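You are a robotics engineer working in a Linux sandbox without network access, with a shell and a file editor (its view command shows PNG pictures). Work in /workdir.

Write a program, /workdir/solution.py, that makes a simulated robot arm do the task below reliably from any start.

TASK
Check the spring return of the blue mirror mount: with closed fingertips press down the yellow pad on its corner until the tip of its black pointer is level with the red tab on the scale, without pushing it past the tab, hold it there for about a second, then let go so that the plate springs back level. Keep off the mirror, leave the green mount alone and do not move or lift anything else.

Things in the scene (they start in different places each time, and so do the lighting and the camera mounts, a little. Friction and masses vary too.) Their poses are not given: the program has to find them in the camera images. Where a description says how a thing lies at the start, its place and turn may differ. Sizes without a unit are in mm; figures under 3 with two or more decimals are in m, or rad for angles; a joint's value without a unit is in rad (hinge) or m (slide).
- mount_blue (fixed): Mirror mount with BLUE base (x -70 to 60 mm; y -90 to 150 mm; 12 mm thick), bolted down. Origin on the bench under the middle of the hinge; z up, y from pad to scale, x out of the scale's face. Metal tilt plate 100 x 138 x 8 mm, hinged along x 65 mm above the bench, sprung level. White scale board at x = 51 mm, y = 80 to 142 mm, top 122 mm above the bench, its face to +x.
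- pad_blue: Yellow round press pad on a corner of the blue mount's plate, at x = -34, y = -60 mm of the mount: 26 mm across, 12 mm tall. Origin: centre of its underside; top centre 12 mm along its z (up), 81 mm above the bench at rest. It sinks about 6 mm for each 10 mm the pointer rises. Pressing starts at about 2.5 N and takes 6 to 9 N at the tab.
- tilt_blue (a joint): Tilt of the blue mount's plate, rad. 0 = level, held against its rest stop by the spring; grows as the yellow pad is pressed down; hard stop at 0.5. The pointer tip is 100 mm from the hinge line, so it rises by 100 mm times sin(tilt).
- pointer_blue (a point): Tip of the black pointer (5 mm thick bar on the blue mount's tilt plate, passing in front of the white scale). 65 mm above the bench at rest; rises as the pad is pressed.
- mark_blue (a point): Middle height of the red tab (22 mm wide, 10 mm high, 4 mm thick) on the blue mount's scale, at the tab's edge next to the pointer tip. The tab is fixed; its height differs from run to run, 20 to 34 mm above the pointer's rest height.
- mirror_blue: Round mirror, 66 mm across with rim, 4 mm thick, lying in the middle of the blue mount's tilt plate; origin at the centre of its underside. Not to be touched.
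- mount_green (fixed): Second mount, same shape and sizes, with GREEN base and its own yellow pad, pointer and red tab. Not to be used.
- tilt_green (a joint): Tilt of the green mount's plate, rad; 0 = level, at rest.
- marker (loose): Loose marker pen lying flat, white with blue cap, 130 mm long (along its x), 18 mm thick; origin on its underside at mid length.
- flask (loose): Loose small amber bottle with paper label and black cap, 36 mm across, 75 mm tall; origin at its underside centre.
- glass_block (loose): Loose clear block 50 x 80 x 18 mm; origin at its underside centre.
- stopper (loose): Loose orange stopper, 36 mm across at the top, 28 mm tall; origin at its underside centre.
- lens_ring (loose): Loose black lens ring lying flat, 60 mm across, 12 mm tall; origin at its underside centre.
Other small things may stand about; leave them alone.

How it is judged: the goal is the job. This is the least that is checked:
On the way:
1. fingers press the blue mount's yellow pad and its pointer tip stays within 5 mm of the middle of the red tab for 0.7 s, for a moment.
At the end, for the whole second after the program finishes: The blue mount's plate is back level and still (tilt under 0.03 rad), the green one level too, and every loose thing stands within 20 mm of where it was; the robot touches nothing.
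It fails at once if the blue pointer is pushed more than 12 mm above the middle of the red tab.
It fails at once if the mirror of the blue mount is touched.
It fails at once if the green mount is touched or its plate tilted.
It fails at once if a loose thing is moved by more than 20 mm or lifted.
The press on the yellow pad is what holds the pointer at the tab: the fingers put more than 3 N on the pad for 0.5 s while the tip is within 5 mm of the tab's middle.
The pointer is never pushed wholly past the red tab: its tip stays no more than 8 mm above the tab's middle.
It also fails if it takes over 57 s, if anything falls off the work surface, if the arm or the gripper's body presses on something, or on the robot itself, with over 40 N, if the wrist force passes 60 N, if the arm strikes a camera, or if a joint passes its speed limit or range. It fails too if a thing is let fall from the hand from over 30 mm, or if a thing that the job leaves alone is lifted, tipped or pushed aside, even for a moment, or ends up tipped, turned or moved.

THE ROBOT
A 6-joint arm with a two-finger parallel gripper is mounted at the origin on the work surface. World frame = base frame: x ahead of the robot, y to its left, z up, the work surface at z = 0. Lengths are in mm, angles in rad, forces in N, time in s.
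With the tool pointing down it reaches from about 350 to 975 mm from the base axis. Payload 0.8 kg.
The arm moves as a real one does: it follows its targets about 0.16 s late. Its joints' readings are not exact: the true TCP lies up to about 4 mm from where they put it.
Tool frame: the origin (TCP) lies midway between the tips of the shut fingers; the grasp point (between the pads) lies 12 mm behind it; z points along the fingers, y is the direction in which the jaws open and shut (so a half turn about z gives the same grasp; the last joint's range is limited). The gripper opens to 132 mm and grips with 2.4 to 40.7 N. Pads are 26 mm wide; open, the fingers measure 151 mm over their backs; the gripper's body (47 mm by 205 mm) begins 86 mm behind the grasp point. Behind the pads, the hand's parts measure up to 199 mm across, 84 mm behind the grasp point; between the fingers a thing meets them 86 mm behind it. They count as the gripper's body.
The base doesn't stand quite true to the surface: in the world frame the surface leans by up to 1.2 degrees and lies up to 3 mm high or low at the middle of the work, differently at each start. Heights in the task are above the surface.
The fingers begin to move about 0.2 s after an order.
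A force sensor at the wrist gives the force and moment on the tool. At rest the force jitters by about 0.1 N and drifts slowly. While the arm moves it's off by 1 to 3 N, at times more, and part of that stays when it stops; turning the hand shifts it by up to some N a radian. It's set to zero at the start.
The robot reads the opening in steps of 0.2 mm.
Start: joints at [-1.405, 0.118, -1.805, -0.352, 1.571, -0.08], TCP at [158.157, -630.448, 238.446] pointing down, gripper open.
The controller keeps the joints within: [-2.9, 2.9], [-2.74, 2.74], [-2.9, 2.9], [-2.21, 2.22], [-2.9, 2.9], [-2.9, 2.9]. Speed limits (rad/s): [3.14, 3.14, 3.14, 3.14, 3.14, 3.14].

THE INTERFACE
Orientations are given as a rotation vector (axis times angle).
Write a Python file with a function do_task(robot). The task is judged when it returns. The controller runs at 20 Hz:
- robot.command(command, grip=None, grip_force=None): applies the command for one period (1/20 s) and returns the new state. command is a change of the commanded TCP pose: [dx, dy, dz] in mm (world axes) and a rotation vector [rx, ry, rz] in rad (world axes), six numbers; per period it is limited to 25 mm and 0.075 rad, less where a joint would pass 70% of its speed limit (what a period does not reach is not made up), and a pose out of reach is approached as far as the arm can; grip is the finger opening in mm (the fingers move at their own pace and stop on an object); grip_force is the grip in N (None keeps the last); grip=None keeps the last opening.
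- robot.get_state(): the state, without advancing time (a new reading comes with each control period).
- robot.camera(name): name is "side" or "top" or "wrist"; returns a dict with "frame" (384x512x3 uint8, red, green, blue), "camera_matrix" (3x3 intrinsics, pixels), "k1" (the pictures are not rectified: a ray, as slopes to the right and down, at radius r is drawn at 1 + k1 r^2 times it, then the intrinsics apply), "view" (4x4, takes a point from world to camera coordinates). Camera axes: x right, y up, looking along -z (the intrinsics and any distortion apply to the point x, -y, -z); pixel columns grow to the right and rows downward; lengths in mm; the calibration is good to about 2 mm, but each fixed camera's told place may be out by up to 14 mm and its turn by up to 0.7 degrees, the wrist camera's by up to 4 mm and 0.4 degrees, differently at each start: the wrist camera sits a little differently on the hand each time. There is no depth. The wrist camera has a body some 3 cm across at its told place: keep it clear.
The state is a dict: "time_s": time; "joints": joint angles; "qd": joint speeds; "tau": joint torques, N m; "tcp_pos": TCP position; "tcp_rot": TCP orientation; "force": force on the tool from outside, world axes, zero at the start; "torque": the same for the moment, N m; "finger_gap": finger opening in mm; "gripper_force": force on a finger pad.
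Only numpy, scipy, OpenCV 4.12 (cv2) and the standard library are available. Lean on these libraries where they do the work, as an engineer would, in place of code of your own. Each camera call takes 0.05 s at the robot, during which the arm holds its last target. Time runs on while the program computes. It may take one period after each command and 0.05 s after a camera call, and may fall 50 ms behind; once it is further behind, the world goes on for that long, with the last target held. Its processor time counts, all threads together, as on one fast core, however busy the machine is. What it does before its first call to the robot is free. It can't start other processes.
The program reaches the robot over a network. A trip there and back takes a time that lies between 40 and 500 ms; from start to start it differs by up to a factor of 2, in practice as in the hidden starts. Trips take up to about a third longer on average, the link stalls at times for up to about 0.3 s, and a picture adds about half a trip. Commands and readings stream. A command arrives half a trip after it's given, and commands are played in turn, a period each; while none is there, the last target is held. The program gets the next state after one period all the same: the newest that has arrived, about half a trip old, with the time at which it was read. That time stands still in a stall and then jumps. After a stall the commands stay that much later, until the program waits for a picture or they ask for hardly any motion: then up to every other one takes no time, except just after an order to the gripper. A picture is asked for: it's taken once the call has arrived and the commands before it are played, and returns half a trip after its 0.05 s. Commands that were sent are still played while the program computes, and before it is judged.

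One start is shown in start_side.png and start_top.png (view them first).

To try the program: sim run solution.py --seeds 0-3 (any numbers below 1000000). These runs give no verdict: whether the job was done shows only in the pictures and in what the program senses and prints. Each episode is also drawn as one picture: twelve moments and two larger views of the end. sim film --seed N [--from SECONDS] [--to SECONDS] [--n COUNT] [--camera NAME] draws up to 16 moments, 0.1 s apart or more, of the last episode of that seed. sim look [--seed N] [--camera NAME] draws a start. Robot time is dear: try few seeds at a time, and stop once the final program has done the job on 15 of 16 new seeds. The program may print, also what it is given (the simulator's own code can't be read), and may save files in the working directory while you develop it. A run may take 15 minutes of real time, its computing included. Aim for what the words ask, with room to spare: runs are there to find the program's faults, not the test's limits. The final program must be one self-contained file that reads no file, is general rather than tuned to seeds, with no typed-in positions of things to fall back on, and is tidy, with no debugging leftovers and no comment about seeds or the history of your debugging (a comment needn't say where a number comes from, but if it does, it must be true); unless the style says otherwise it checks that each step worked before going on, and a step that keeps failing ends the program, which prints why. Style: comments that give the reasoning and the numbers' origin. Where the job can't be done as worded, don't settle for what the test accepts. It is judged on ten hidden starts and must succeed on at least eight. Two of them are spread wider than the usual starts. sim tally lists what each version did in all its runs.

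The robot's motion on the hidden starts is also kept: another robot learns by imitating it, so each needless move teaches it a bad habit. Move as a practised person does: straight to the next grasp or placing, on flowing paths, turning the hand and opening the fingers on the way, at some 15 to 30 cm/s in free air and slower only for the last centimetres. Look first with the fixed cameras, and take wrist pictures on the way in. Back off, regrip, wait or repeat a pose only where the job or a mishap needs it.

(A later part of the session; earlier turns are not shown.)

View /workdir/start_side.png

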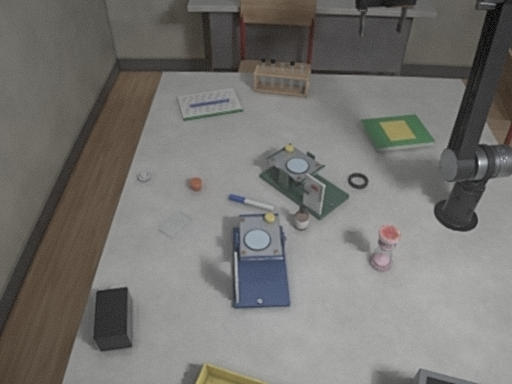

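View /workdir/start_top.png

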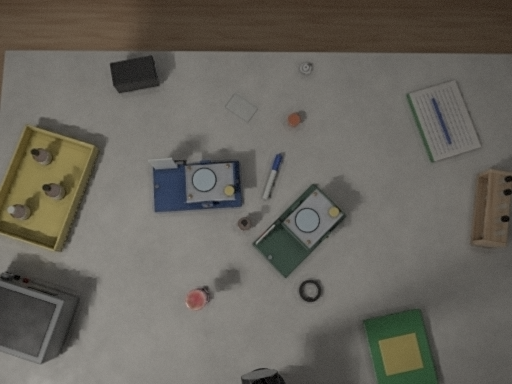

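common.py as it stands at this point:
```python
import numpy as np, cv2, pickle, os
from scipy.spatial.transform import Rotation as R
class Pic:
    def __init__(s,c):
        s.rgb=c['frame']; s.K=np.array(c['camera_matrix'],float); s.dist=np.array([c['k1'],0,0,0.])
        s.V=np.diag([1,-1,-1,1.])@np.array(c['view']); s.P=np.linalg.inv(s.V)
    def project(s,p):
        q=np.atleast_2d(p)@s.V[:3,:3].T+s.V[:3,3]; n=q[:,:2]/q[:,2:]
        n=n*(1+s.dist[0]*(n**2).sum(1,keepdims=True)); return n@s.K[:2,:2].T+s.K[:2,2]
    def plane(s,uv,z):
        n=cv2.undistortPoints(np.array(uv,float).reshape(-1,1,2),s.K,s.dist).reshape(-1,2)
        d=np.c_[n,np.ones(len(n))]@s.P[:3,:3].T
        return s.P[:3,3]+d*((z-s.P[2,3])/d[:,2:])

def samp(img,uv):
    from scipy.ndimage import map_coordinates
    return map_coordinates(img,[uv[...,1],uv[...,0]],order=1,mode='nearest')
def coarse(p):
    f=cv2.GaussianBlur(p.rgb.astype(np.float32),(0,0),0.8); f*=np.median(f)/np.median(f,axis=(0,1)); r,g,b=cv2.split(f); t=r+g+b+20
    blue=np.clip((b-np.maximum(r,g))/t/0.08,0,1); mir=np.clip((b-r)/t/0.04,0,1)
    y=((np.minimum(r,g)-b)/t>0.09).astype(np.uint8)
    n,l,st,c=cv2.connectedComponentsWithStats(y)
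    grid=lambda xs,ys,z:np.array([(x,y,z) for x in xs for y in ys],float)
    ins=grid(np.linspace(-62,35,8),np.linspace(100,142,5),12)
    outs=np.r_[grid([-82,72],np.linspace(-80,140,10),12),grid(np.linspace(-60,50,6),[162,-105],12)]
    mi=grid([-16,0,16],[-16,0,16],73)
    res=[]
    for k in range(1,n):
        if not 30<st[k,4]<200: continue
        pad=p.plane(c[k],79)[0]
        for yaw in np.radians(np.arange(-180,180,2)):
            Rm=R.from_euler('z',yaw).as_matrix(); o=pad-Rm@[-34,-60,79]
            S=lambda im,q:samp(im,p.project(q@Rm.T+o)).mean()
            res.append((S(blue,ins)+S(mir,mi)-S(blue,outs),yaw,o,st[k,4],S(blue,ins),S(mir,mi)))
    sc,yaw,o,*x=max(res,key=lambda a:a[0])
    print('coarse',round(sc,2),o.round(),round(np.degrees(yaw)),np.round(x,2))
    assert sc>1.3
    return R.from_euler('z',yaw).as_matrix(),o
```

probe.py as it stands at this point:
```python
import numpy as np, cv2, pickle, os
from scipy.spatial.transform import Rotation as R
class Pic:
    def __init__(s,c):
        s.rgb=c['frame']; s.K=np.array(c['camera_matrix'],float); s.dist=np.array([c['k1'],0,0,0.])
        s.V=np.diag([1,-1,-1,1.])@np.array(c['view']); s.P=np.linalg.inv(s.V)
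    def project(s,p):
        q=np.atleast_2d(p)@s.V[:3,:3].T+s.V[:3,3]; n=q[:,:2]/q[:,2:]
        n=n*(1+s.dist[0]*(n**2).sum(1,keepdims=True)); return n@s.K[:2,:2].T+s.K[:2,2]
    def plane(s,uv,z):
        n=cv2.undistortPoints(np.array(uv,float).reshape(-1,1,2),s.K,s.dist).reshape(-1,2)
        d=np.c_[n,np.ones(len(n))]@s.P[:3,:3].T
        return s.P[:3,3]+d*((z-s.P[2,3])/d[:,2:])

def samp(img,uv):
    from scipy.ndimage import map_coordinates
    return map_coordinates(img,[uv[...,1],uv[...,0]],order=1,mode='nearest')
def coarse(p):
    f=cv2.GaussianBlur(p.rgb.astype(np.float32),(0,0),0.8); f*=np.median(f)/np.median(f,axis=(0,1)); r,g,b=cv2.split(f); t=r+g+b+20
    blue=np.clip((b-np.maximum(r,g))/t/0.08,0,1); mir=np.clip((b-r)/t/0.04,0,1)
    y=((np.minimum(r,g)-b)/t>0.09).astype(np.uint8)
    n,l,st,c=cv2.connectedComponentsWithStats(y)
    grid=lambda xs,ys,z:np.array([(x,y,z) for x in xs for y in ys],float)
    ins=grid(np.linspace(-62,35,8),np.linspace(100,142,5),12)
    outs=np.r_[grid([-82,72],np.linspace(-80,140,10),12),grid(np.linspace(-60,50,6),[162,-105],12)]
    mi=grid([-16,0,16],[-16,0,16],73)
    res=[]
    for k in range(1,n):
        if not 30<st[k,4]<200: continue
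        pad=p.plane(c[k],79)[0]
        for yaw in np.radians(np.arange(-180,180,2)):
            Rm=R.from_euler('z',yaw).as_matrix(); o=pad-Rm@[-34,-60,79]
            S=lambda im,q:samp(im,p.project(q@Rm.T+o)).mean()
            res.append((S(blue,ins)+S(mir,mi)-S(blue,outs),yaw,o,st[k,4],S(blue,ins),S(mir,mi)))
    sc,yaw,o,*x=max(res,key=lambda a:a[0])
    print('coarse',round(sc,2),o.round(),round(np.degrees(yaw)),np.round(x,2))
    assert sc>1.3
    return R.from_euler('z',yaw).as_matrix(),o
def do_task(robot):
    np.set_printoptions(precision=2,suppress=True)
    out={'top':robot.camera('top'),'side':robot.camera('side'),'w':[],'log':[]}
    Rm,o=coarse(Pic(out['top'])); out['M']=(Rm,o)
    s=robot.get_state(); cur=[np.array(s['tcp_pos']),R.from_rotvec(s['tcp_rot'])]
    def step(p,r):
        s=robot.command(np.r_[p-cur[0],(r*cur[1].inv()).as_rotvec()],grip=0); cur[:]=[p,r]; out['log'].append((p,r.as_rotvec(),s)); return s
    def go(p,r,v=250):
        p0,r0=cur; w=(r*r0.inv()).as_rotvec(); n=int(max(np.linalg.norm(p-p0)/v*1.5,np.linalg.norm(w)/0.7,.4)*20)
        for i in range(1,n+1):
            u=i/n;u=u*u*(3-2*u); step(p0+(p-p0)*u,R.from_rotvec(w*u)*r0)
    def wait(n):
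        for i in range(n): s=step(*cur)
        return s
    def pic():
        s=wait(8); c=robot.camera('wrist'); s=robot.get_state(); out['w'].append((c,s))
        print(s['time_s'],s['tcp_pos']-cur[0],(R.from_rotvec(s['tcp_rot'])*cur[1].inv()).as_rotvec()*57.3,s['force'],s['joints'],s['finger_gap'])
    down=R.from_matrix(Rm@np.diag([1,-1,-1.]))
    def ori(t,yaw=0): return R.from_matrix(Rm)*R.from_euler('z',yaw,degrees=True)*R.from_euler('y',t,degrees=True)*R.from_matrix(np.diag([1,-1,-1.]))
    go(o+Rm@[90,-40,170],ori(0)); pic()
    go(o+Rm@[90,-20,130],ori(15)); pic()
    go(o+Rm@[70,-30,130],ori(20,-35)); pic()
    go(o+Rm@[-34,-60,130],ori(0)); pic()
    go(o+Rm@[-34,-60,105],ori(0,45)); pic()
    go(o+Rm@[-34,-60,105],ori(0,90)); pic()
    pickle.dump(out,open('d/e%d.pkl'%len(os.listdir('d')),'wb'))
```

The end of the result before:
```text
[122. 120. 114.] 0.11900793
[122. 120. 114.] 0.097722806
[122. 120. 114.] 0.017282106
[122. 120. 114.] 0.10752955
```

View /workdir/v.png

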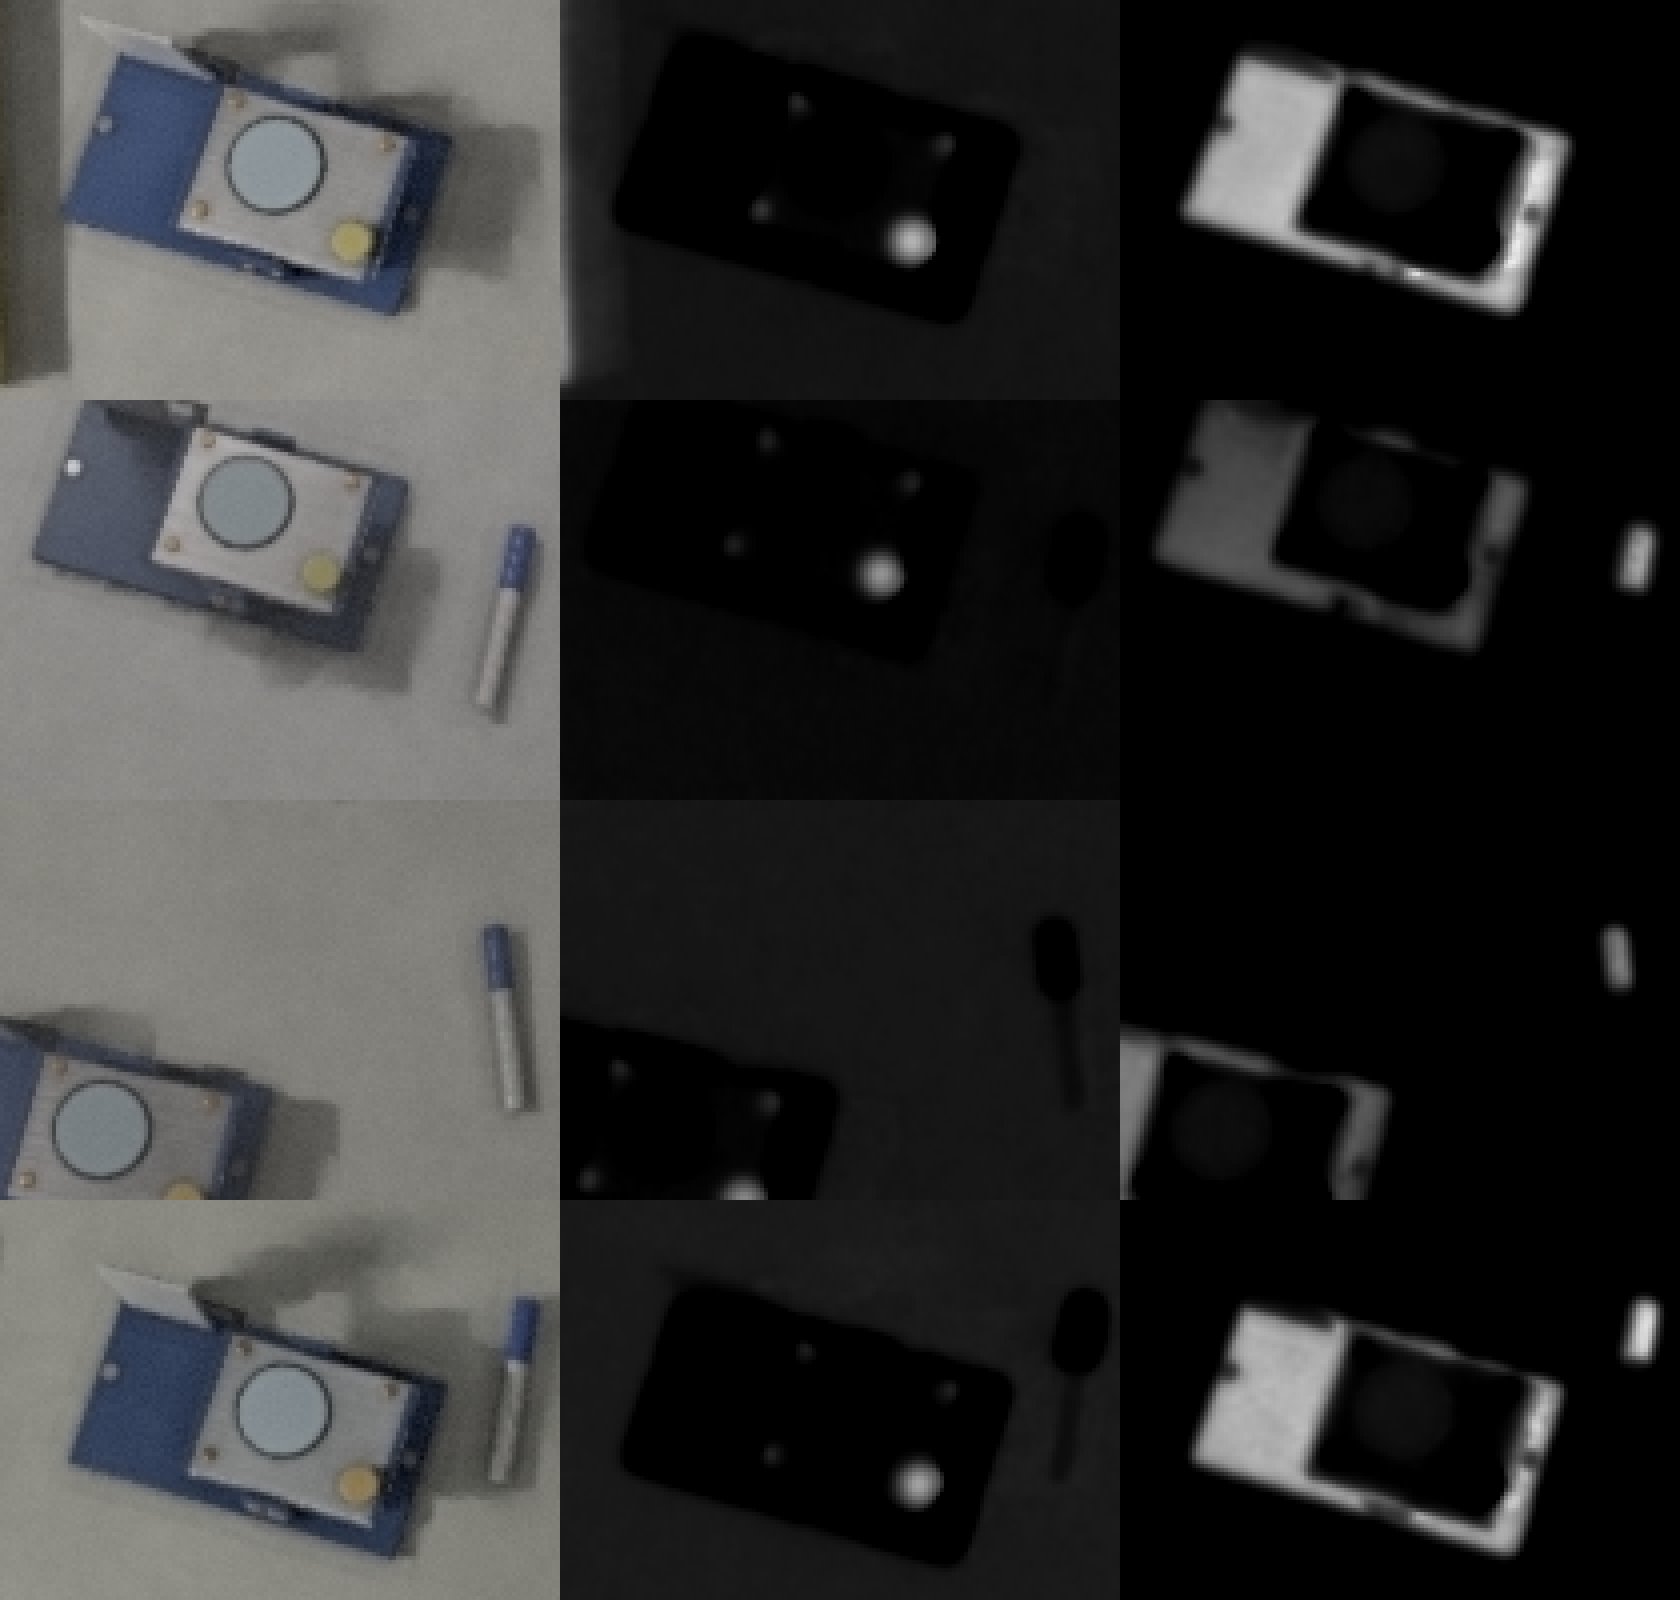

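```bash
cd /workdir; python3 - <<'E'
s=open('common.py').read()
s=s[:s.index('def coarse')]+'''
def coarse(p):
    f=p.rgb.astype(np.float32); f*=np.median(f)/np.median(f,axis=(0,1)); grey=f.mean(2); r,g,b=cv2.split(cv2.GaussianBlur(f,(0,0),0.8)); t=r+g+b+20
    blue=np.clip((b-np.maximum(r,g))/t/0.04,0,1)
    y=((r+g)/2-b)/t
    y=cv2.GaussianBlur(y,(0,0),2)-cv2.GaussianBlur(y,(0,0),6)
    pk=np.argwhere((y==cv2.dilate(y,np.ones((9,9))))&(y>0.03))[:,::-1]
    dark=np.clip(cv2.morphologyEx(grey,cv2.MORPH_BLACKHAT,np.ones((5,5)))/40,0,1); dark=cv2.GaussianBlur(dark,(0,0),.7)
    grid=lambda xs,ys,z:np.array([(x,y,z) for x in xs for y in ys],float)
    ins=grid(np.linspace(-62,35,8),np.linspace(100,142,5),12)
    outs=np.r_[grid([-82,72],np.linspace(-80,140,10),12),grid(np.linspace(-60,50,6),[162,-105],12)]
    a=np.linspace(0,6.28,24);mi=np.c_[31.5*np.cos(a),31.5*np.sin(a),73+0*a]
    res=[]
    yaws=np.radians(np.arange(-180,180,2));Rs=R.from_euler('z',yaws).as_matrix()
    for c in pk:
        pad=p.plane(c,79)[0]
        S=lambda im,q:samp(im,p.project((np.einsum('aij,nj->ani',Rs,q-[-34,-60,79])+pad).reshape(-1,3))).reshape(len(Rs),-1).mean(1)
        A,B,C=S(blue,ins),S(dark,mi),S(blue,outs); k=np.argmax(A+B-C)
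        res.append(((A+B-C)[k],yaws[k],pad-Rs[k]@[-34,-60,79],y[c[1],c[0]],A[k],B[k],C[k]))
    res.sort(key=lambda a:-a[0])
    sc,yaw,o,*x=res[0]
    print('coarse',round(sc,2),round(res[1][0],2),len(pk),o.round(),round(np.degrees(yaw)),np.round(x,2))
    assert sc>1.0
    return R.from_euler('z',yaw).as_matrix(),o
'''
open('common.py','w').write(s)
p=open('probe.py').read(); open('probe.py','w').write(s+p[p.index('def do_task'):])
E
python3 - <<'E'
from common import *
d=pickle.load(open('d/e2.pkl','rb'));c=d['top'];coarse(Pic(c))
for s in range(10,34):
    c['frame']=cv2.imread('looks/top_%d.png'%s)[...,::-1]; coarse(Pic(c))
E
```

```text
coarse 1.1 0.87 19 [531. 294.  -0.] -16 [0.1  1.   0.28 0.18]
coarse 1.12 0.6 19 [554. 134.   0.] -14 [0.08 1.   0.32 0.19]
coarse 1.3 0.91 23 [526. 243.   0.] -14 [0.09 1.   0.42 0.12]
coarse 1.2 0.53 20 [ 604. -239.    0.] -12 [0.07 1.   0.39 0.19]
coarse 1.39 0.87 19 [ 576. -271.    0.] -8 [0.07 1.   0.53 0.13]
coarse 1.25 0.84 29 [ 644. -176.    0.] 10 [0.08 1.   0.41 0.17]
coarse 1.25 0.86 15 [628. 187.  -0.] -16 [0.06 0.99 0.44 0.18]
coarse 1.17 0.76 27 [ 533. -245.    0.] -4 [0.08 1.   0.39 0.22]
coarse 1.04 0.67 14 [619.  50.   0.] -6 [0.08 1.   0.27 0.23]
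coarse 1.3 0.53 21 [ 524. -348.    0.] -18 [0.07 1.   0.47 0.17]
coarse 1.29 0.67 15 [ 463. -145.   -0.] -16 [0.08 1.   0.47 0.17]
coarse 1.37 0.51 23 [ 525. -357.    0.] 0 [0.06 1.   0.53 0.16]
coarse 1.02 0.37 18 [475. 276.   0.] -14 [0.07 1.   0.27 0.25]
coarse 1.25 0.55 20 [ 553. -179.    0.] 6 [0.08 1.   0.42 0.17]
coarse 1.19 0.83 25 [607. 181.   0.] -14 [0.1  1.   0.39 0.2 ]
coarse 1.21 0.65 25 [ 475. -189.    0.] -2 [0.07 1.   0.38 0.16]
coarse 1.25 0.52 14 [554. 105.   0.] -4 [0.07 1.   0.4  0.15]
coarse 1.11 0.66 17 [614. 181.   0.] 6 [0.08 1.   0.33 0.22]
coarse 1.23 0.54 31 [ 605. -304.    0.] -8 [0.08 1.   0.4  0.17]
coarse 1.21 1.17 27 [553. 161.  -0.] -16 [0.1  1.   0.42 0.2 ]
coarse 1.19 0.97 27 [530. 188.   0.] -8 [0.09 1.   0.37 0.17]
coarse 1.34 0.45 22 [444. 245.   0.] 6 [0.08 0.99 0.5  0.15]
coarse 1.39 0.63 27 [ 513. -222.    0.] -2 [0.08 1.   0.57 0.18]
coarse 1.16 0.72 31 [ 587. -111.    0.] -6 [0.09 1.   0.38 0.22]
coarse 1.11 0.86 24 [ 638. -213.    0.] -10 [0.08 1.   0.37 0.26]
```

```bash
cd /workdir; sim run probe.py --seeds 0; python3 -c "
import pickle,cv2,numpy as np
d=pickle.load(open('d/e3.pkl','rb'));im=[cv2.resize(c['frame'],None,fx=1.75,fy=1.75,interpolation=cv2.INTER_CUBIC) for c,s in d['w']]
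cv2.imwrite('v.png',np.vstack([np.hstack(im[i*2:i*2+2]) for i in range(3)])[...,::-1])"
```

View /workdir/v.png

```text
seed 0: ran (16.75 s)
  peaks (forces smoothed over 0.04 s; joint_speed as a share of its limit): {'wrist_N': 1.28, 'joint_speed': 0.34}
  printed:
    coarse 1.1 0.87 19 [531. 294.  -0.] -16 [0.1  1.   0.28 0.18]
    7.1417 [-1.18 -4.62  8.6 ] [-0.69 -1.3  -0.12] [-0.68 -0.    0.09] [ 0.28  0.16 -1.9  -0.51  1.55  0.56] 0.45399999999999996
    8.3 [-1.66 -3.39  8.82] [-0.8  -1.36  0.12] [-0.28 -0.42  0.33] [ 0.26  0.31 -1.74 -0.28  1.69  0.53] 0.45399999999999996
    9.9 [-0.68 -4.54  8.65] [-1.35 -0.65 -0.03] [-0.32  0.04  0.24] [ 0.2   0.24 -1.86 -0.38  1.85  1.07] 0.45399999999999996
    11.6417 [-1.12 -4.32  8.74] [-0.57 -1.27 -0.15] [-0.56 -0.14  0.35] [ 0.38 -0.03 -2.21 -0.63  1.55  0.66] 0.45399999999999996
    13.5083 [-1.22 -4.34  8.94] [ 0.43 -1.44  0.01] [-0.96 -0.14  0.18] [ 0.37  0.01 -2.24 -0.71  1.57 -0.14] 0.45399999999999996
    15.35 [-2.58 -5.17  6.86] [ 1.21 -0.54 -0.12] [-0.38 -0.99  0.2 ] [ 0.36  0.02 -2.24 -0.7   1.59 -0.93] 0.45399999999999996
seed 0 drawn, picture: /workdir/pics/film_4_0.png
1 run
```

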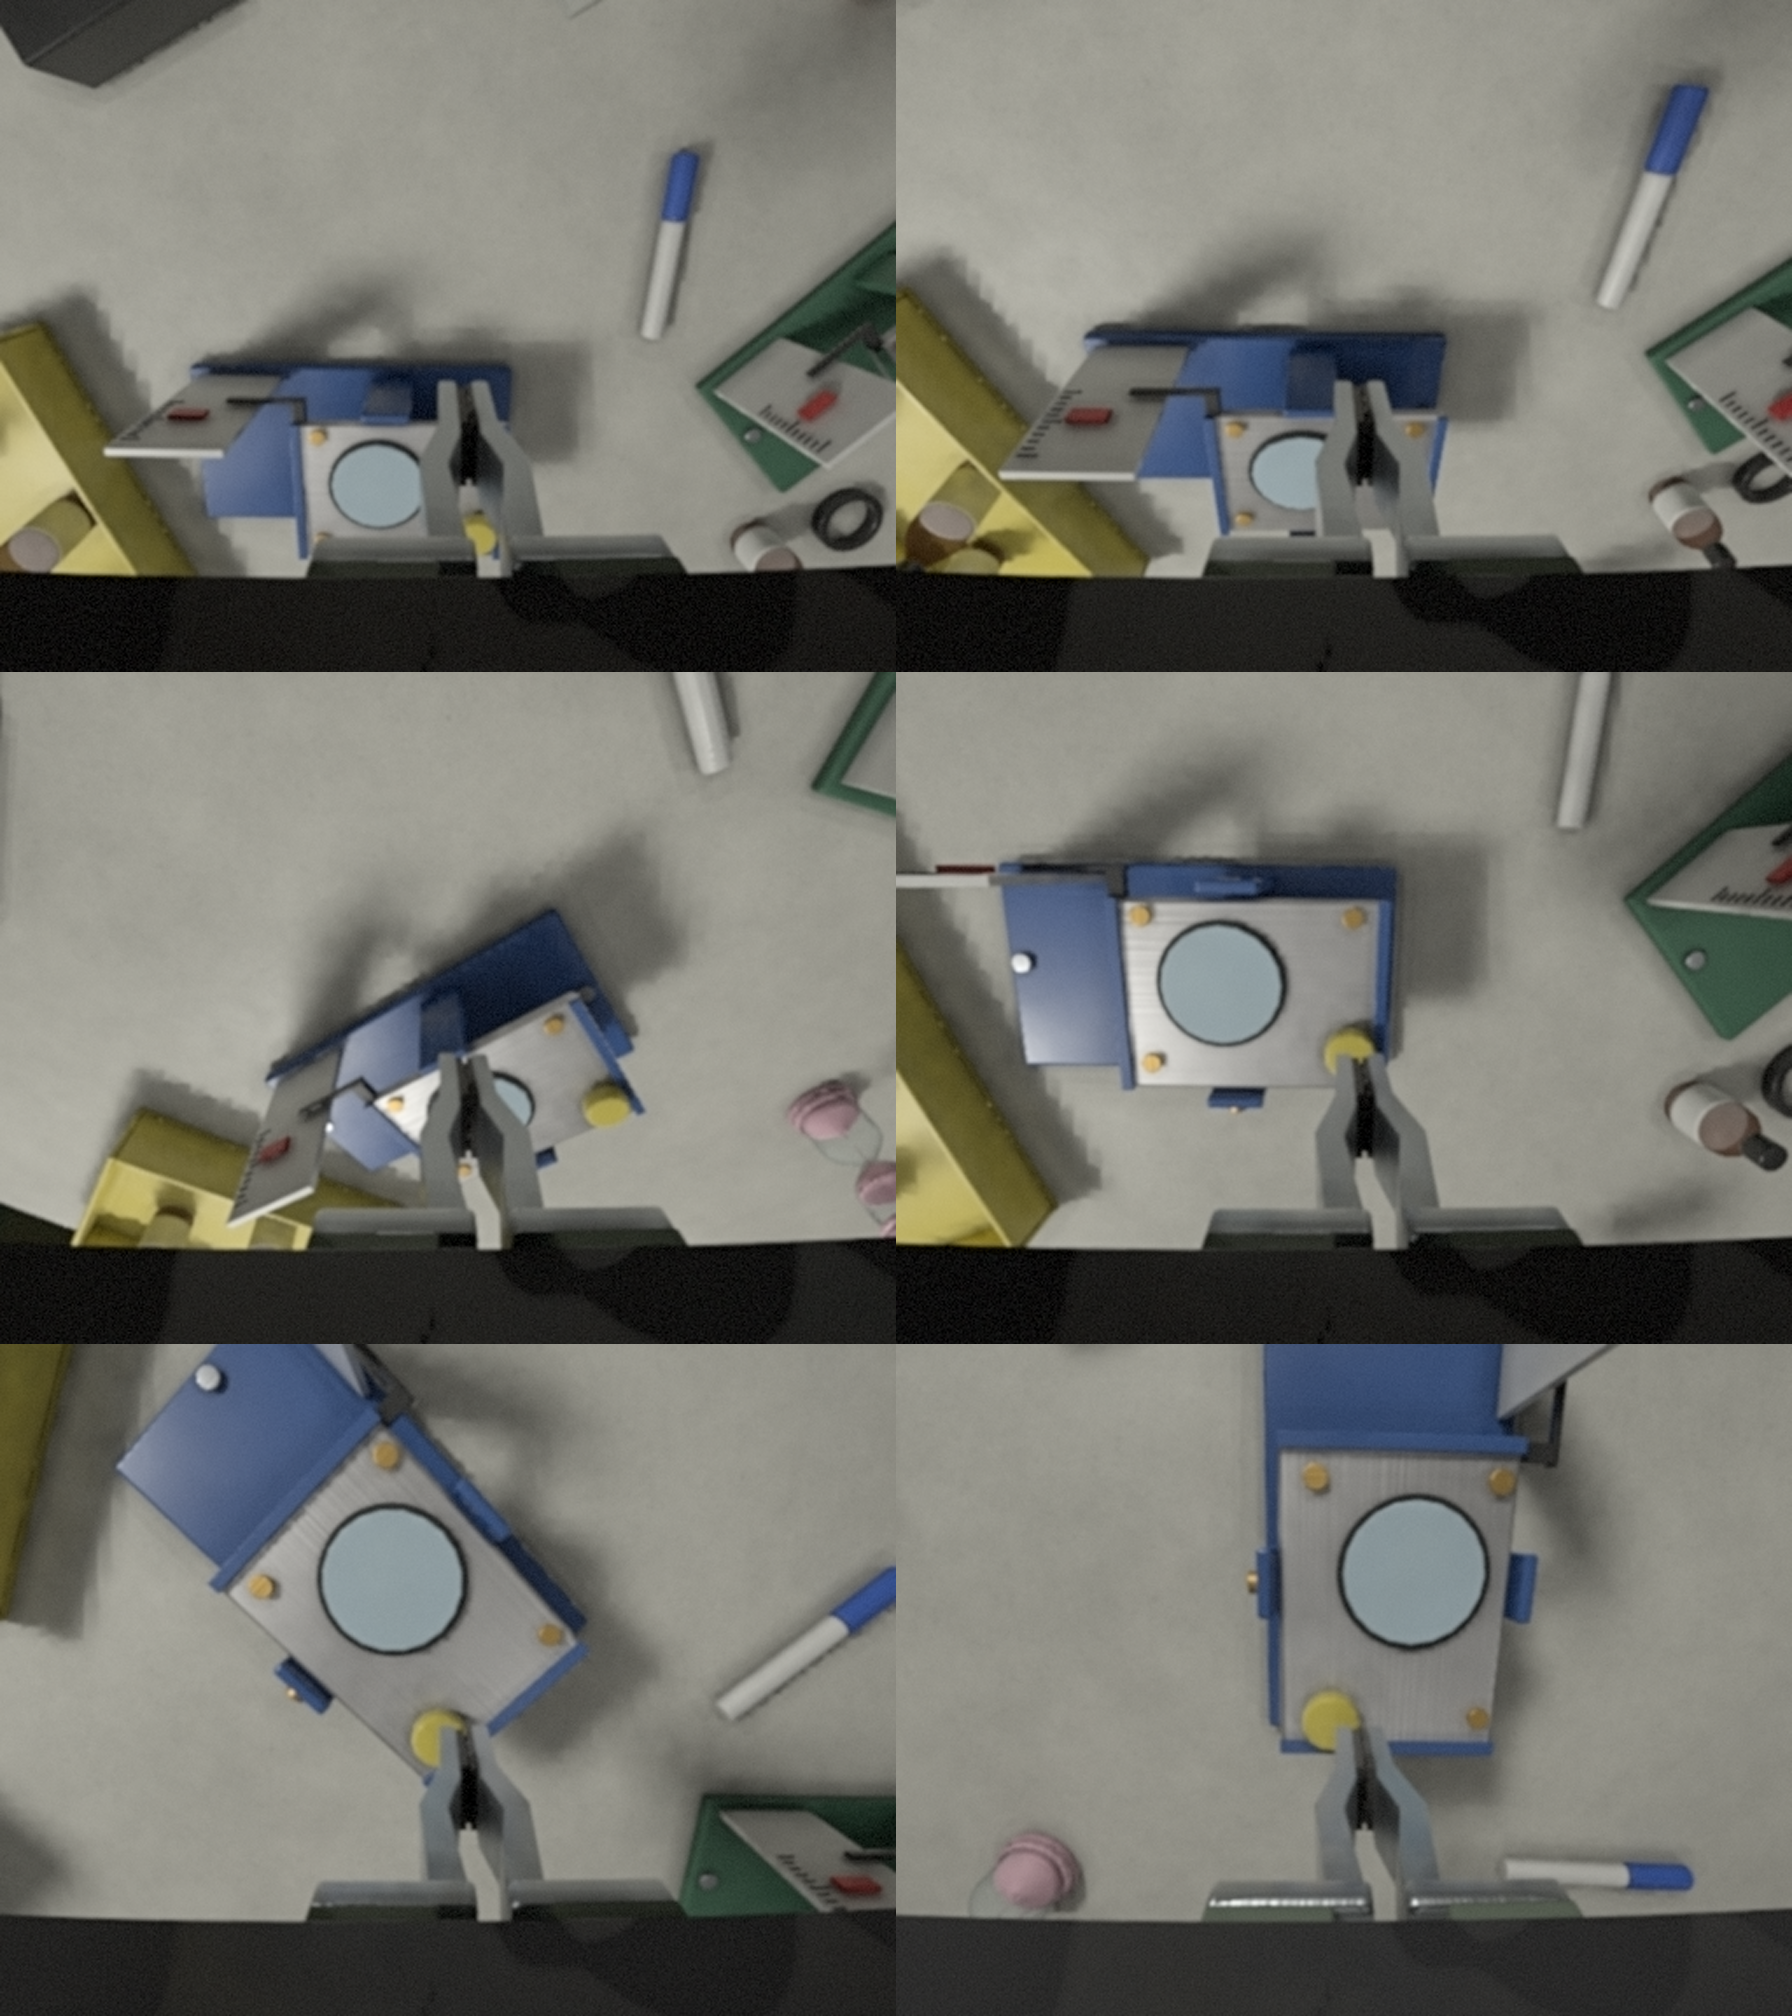

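```bash
cd /workdir; python3 - <<'E'
from common import *
np.set_printoptions(precision=2,suppress=True,linewidth=200)
d=pickle.load(open('d/e3.pkl','rb'))
for p,r,s in d['log'][:30:2]+d['log'][30:200:5]: print(round(s['time_s'],2),p,s['tcp_pos'],s['force'],round(s['finger_gap']))
for c,s in d['w']:
    T=np.eye(4);T[:3,:3]=R.from_rotvec(s['tcp_rot']).as_matrix();T[:3,3]=s['tcp_pos']
    X=np.linalg.inv(T)@Pic(c).P; print(X[:3,3],R.from_matrix(X[:3,:3]).as_rotvec()*57.3)
w=d['w']
crop=lambda k,x,y:cv2.resize(w[k][0]['frame'][y:y+150,x:x+300],None,fx=6,fy=6,interpolation=cv2.INTER_CUBIC)
cv2.imwrite('v.png',np.vstack([crop(1,40,170),crop(3,10,95)])[...,::-1])
E
```

View /workdir/v.png

```text
0.62 [ 159.49 -625.75  229.87] [ 159.51 -626.55  230.79] [-0.4   0.05 -0.07] 132
0.7 [ 160.27 -624.25  229.77] [ 159.52 -626.63  230.92] [-0.45 -0.1   0.37] 132
0.82 [ 161.81 -621.31  229.56] [ 159.5  -626.48  230.7 ] [-0.36 -0.06  0.24] 132
0.93 [ 164.08 -616.96  229.26] [ 159.47 -626.35  230.5 ] [ 0.   -0.14 -0.44] 132
1.01 [ 167.05 -611.28  228.86] [ 159.58 -627.08  230.82] [ 0.42  0.16 -0.64] 128
1.12 [ 170.7  -604.3   228.37] [ 159.29 -628.43  235.71] [-0.56  0.39 -0.36] 108
1.2 [ 174.99 -596.09  227.8 ] [ 159.48 -627.51  239.38] [0.43 0.34 0.19] 91
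1.3 [ 179.9  -586.69  227.14] [ 160.17 -621.99  238.67] [-1.04 -0.3  -0.09] 71
1.42 [ 185.4  -576.16  226.4 ] [ 161.68 -614.42  237.61] [-1.4  -0.21 -0.78] 47
1.52 [ 191.47 -564.56  225.59] [ 171.32 -604.83  237.22] [-0.66  0.65  0.43] 25
1.6 [ 198.07 -551.92  224.71] [ 175.71 -598.67  236.7 ] [-0.05  0.66  0.22] 9
1.73 [ 205.19 -538.31  223.75] [ 183.05 -587.04  235.88] [ 0.37  0.57 -0.34] 1
1.81 [ 212.78 -523.78  222.74] [ 186.94 -578.41  235.22] [-0.48  0.27 -0.6 ] 0
1.89 [ 220.83 -508.38  221.66] [ 191.09 -569.02  234.54] [ 0.82 -0.04  0.25] 0
2.0 [ 229.3  -492.16  220.53] [ 197.73 -555.57  233.62] [-0.14 -0.28  0.18] 0
2.11 [ 238.18 -475.18  219.34] [ 205.13 -540.91  232.6 ] [-0.19  0.14  0.25] 0
2.37 [ 261.92 -429.73  216.16] [ 225.63 -501.57  229.89] [-0.84 -0.04 -0.42] 0
2.62 [ 287.57 -380.67  212.73] [ 249.29 -457.19  227.  ] [ 0.02 -0.55 -0.08] 0
2.86 [ 314.67 -328.8   209.1 ] [ 272.6  -413.49  224.4 ] [-0.21 -0.76  0.36] 0
3.11 [ 342.8  -274.96  205.34] [ 299.03 -363.11  221.06] [ 0.87  1.15 -0.15] 0
3.34 [ 371.54 -219.97  201.49] [ 324.9  -313.84  217.74] [-0.04 -1.34 -0.61] 0
3.62 [ 400.45 -164.65  197.62] [ 357.26 -251.96  213.47] [-1.14 -0.58 -1.64] 0
3.88 [ 429.1  -109.82  193.79] [ 385.65 -195.81  209.1 ] [0.8  0.57 0.47] 0
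4.12 [457.06 -56.31 190.04] [ 412.45 -141.33  205.78] [ 0.29 -1.21  0.22] 0
4.34 [483.91  -4.94 186.45] [433.97 -89.29 196.4 ] [-1.16 -0.76 -1.15] 0
4.62 [509.2   43.46 183.07] [463.74 -31.22 193.14] [-0.22 -0.39 -0.01] 0
4.88 [532.52  88.09 179.94] [489.98  19.79 189.92] [-0.37 -1.08 -0.09] 0
5.12 [553.43 128.1  177.15] [512.98  64.59 187.06] [-1.61 -0.08 -0.59] 0
5.37 [571.51 162.69 174.73] [535.24 106.66 184.46] [-1.03  0.01  0.1 ] 0
5.62 [586.31 191.02 172.75] [559.31 141.41 184.15] [-1.    0.41  0.29] 0
5.87 [597.42 212.28 171.26] [577.29 171.87 182.09] [-0.18 -1.19  0.21] 0
6.12 [604.4  225.63 170.32] [591.01 197.47 180.42] [-0.69  0.17  0.14] 0
6.38 [606.82 230.27 170.  ] [600.26 214.99 179.48] [-0.13 -0.24 -0.18] 0
6.62 [606.82 230.27 170.  ] [604.89 223.9  178.95] [-0.65  0.12  0.05] 0
7.25 [607.68 233.27 163.75] [605.63 225.68 178.59] [-0.74  0.01 -0.16] 0
7.5 [612.1  248.67 131.72] [605.87 227.78 176.45] [-1.06 -0.21  0.91] 0
7.75 [612.33 249.49 130.  ] [609.68 239.35 150.27] [-1.04  0.16  0.52] 0
8.33 [612.11 249.45 130.  ] [610.45 246.67 138.81] [-0.43 -1.02  0.64] 0
8.58 [606.05 248.32 130.  ] [610.74 245.84 138.64] [-0.52  0.14 -0.03] 0
8.84 [596.63 246.57 130.  ] [612.08 245.56 139.29] [-0.46  0.37 -0.06] 0
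9.1 [590.57 245.44 130.  ] [604.21 243.14 138.13] [-0.88 -0.32  0.14] 0
9.36 [590.35 245.39 130.  ] [596.07 240.85 138.11] [0.06 0.49 0.24] 0
9.94 [589.57 245.39 130.  ] [589.53 240.86 138.67] [-0.13  0.    0.28] 0
10.18 [566.97 245.36 130.  ] [589.19 240.85 138.67] [-0.05 -0.    0.29] 0
10.45 [528.14 245.3  130.  ] [581.   234.65 138.63] [-0.2   0.92 -0.37] 0
10.7 [493.37 245.24 130.  ] [548.43 236.7  139.3 ] [ 1.37 -0.96  1.96] 0
10.94 [482.11 245.22 130.  ] [508.77 243.42 139.81] [ 0.08 -0.66 -0.35] 0
11.2 [482.11 245.22 130.  ] [483.33 243.75 139.57] [-1.8   1.26 -0.5 ] 0
11.79 [482.11 245.22 128.73] [480.9  240.86 138.65] [-0.29 -0.05 -0.12] 0
[  80.79   -7.73 -167.02] [-12.76 -12.73  89.29]
[  81.81   -6.   -167.58] [-12.72 -12.61  89.46]
[  81.2    -8.44 -166.95] [-12.78 -12.69  89.29]
[  80.96   -7.62 -166.99] [-12.76 -12.84  89.32]
[  80.7    -8.55 -167.88] [-12.74 -12.63  89.23]
[  80.78   -7.78 -167.15] [-12.74 -12.7   89.32]
```

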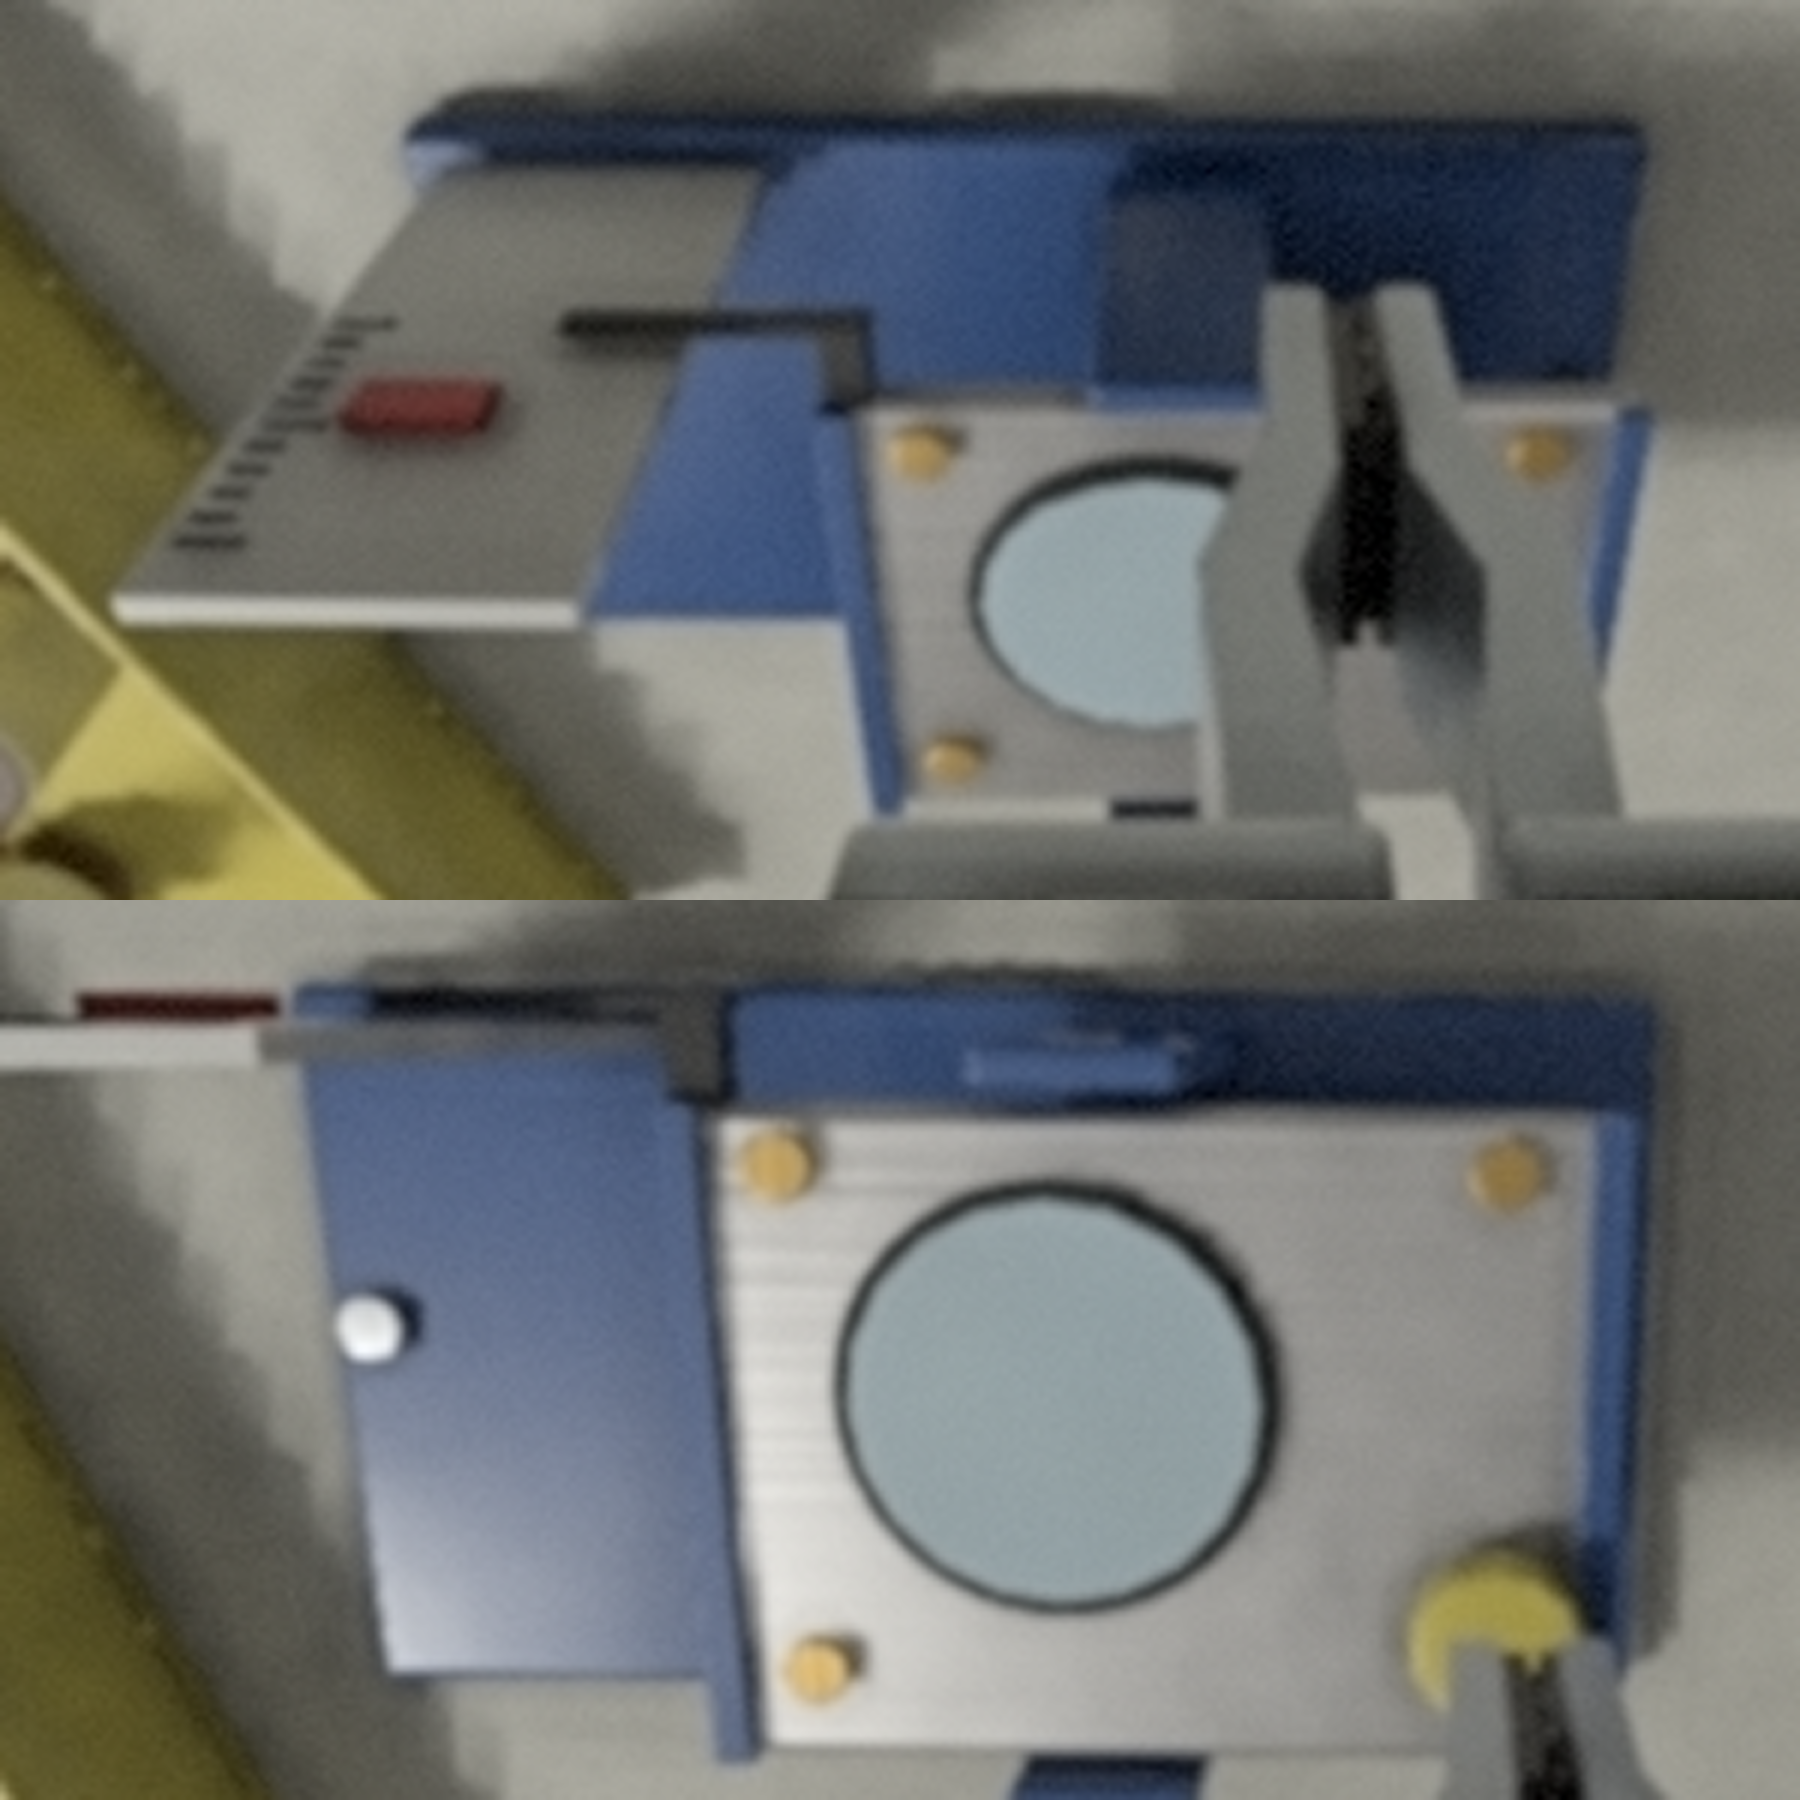

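```bash
cd /workdir; cat > rect.py <<'E'
from common import *
from scipy.optimize import least_squares
np.set_printoptions(precision=2,suppress=True,linewidth=200)
d=pickle.load(open('d/e3.pkl','rb')); Rm,o=d['M']
P=[Pic(c) for c,s in d['w']]
def tri(obs):
    return least_squares(lambda x:np.concatenate([P[k].project(x)[0]-np.array(uv) for k,uv in obs]),o+[0,0,70]).x
q=lambda k,x,y:(k,((x-896*(k%2)+.5)/1.75-.5,(y-672*(k//2)+.5)/1.75-.5))
A=tri([q(0,318,437),q(1,1233,430),q(2,395,1104),q(3,1140,915),q(4,385,1454),q(5,1502,1481)])
B=tri([q(1,1414,430),q(2,555,1025),q(3,1353,917),q(4,548,1635),q(5,1477,1718)])
C=tri([q(1,1243,519),q(3,1152,1062),q(4,261,1586),q(5,1315,1476)])
M=tri([q(0,378,483),q(3,1222,983),q(4,393,1578),q(5,1414,1572)])
ey=(A-B)/np.linalg.norm(A-B);ex=A-C;ex-=ey*(ex@ey);ex/=np.linalg.norm(ex);Rm=np.c_[ex,ey,np.cross(ex,ey)]
o=M-Rm@[0,0,73];print(o,Rm,[(x-o)@Rm for x in(A,B,C)])
print('tab',(tri([q(0,188,413),q(1,1089,415),q(2,274,1149),q(3,966,868)])-o)@Rm)
print('tip',(tri([q(0,228,402),q(1,1132,391),q(2,303,1113)])-o)@Rm)
pickle.dump((Rm,o),open('d/m.pk','wb'))
def rect(k,f,us,vs):
    U,V=np.meshgrid(us,vs);uv=P[k].project(f(U.ravel(),V.ravel())@Rm.T+o).astype(np.float32).reshape(*U.shape,2)
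    im=cv2.remap(P[k].rgb,uv[...,0],uv[...,1],cv2.INTER_CUBIC)
    for i,u in enumerate(us):
        if abs(u/10-round(u/10))<1e-6: im[::6,i]=(255,0,255); cv2.putText(im,'%d'%round(u),(i-10,10),0,.35,(255,255,255))
    for i,u in enumerate(vs):
        if abs(u/10-round(u/10))<1e-6: im[i,::6]=(255,0,255); cv2.putText(im,'%d'%round(u),(0,i),0,.35,(255,255,255))
    return im
a=[rect(k,lambda u,v:np.c_[v,u,69+0*u],np.arange(90,-90,-.2),np.arange(70,-70,-.2)) for k in(3,5)]
b=[rect(k,lambda u,v:np.c_[53+0*u,u,v],np.arange(160,40,-.2/1.5)[:900],np.arange(130,30,-.2/1.5)) for k in(1,2)]
cv2.imwrite('v.png',np.vstack([np.hstack(a),np.hstack(b)])[...,::-1])
E
python3 rect.py
```

View /workdir/v.png

```text
[522.39 296.     5.21] [[ 0.95  0.3   0.  ]
 [-0.3   0.95 -0.02]
 [-0.01  0.02  1.  ]] [array([32.69, 37.38, 73.68]), array([ 32.69, -64.18,  73.68]), array([-42.02,  36.97,  73.68])]
tab [ 52.33 110.6   84.54]
tip [50.62 96.25 62.66]
```

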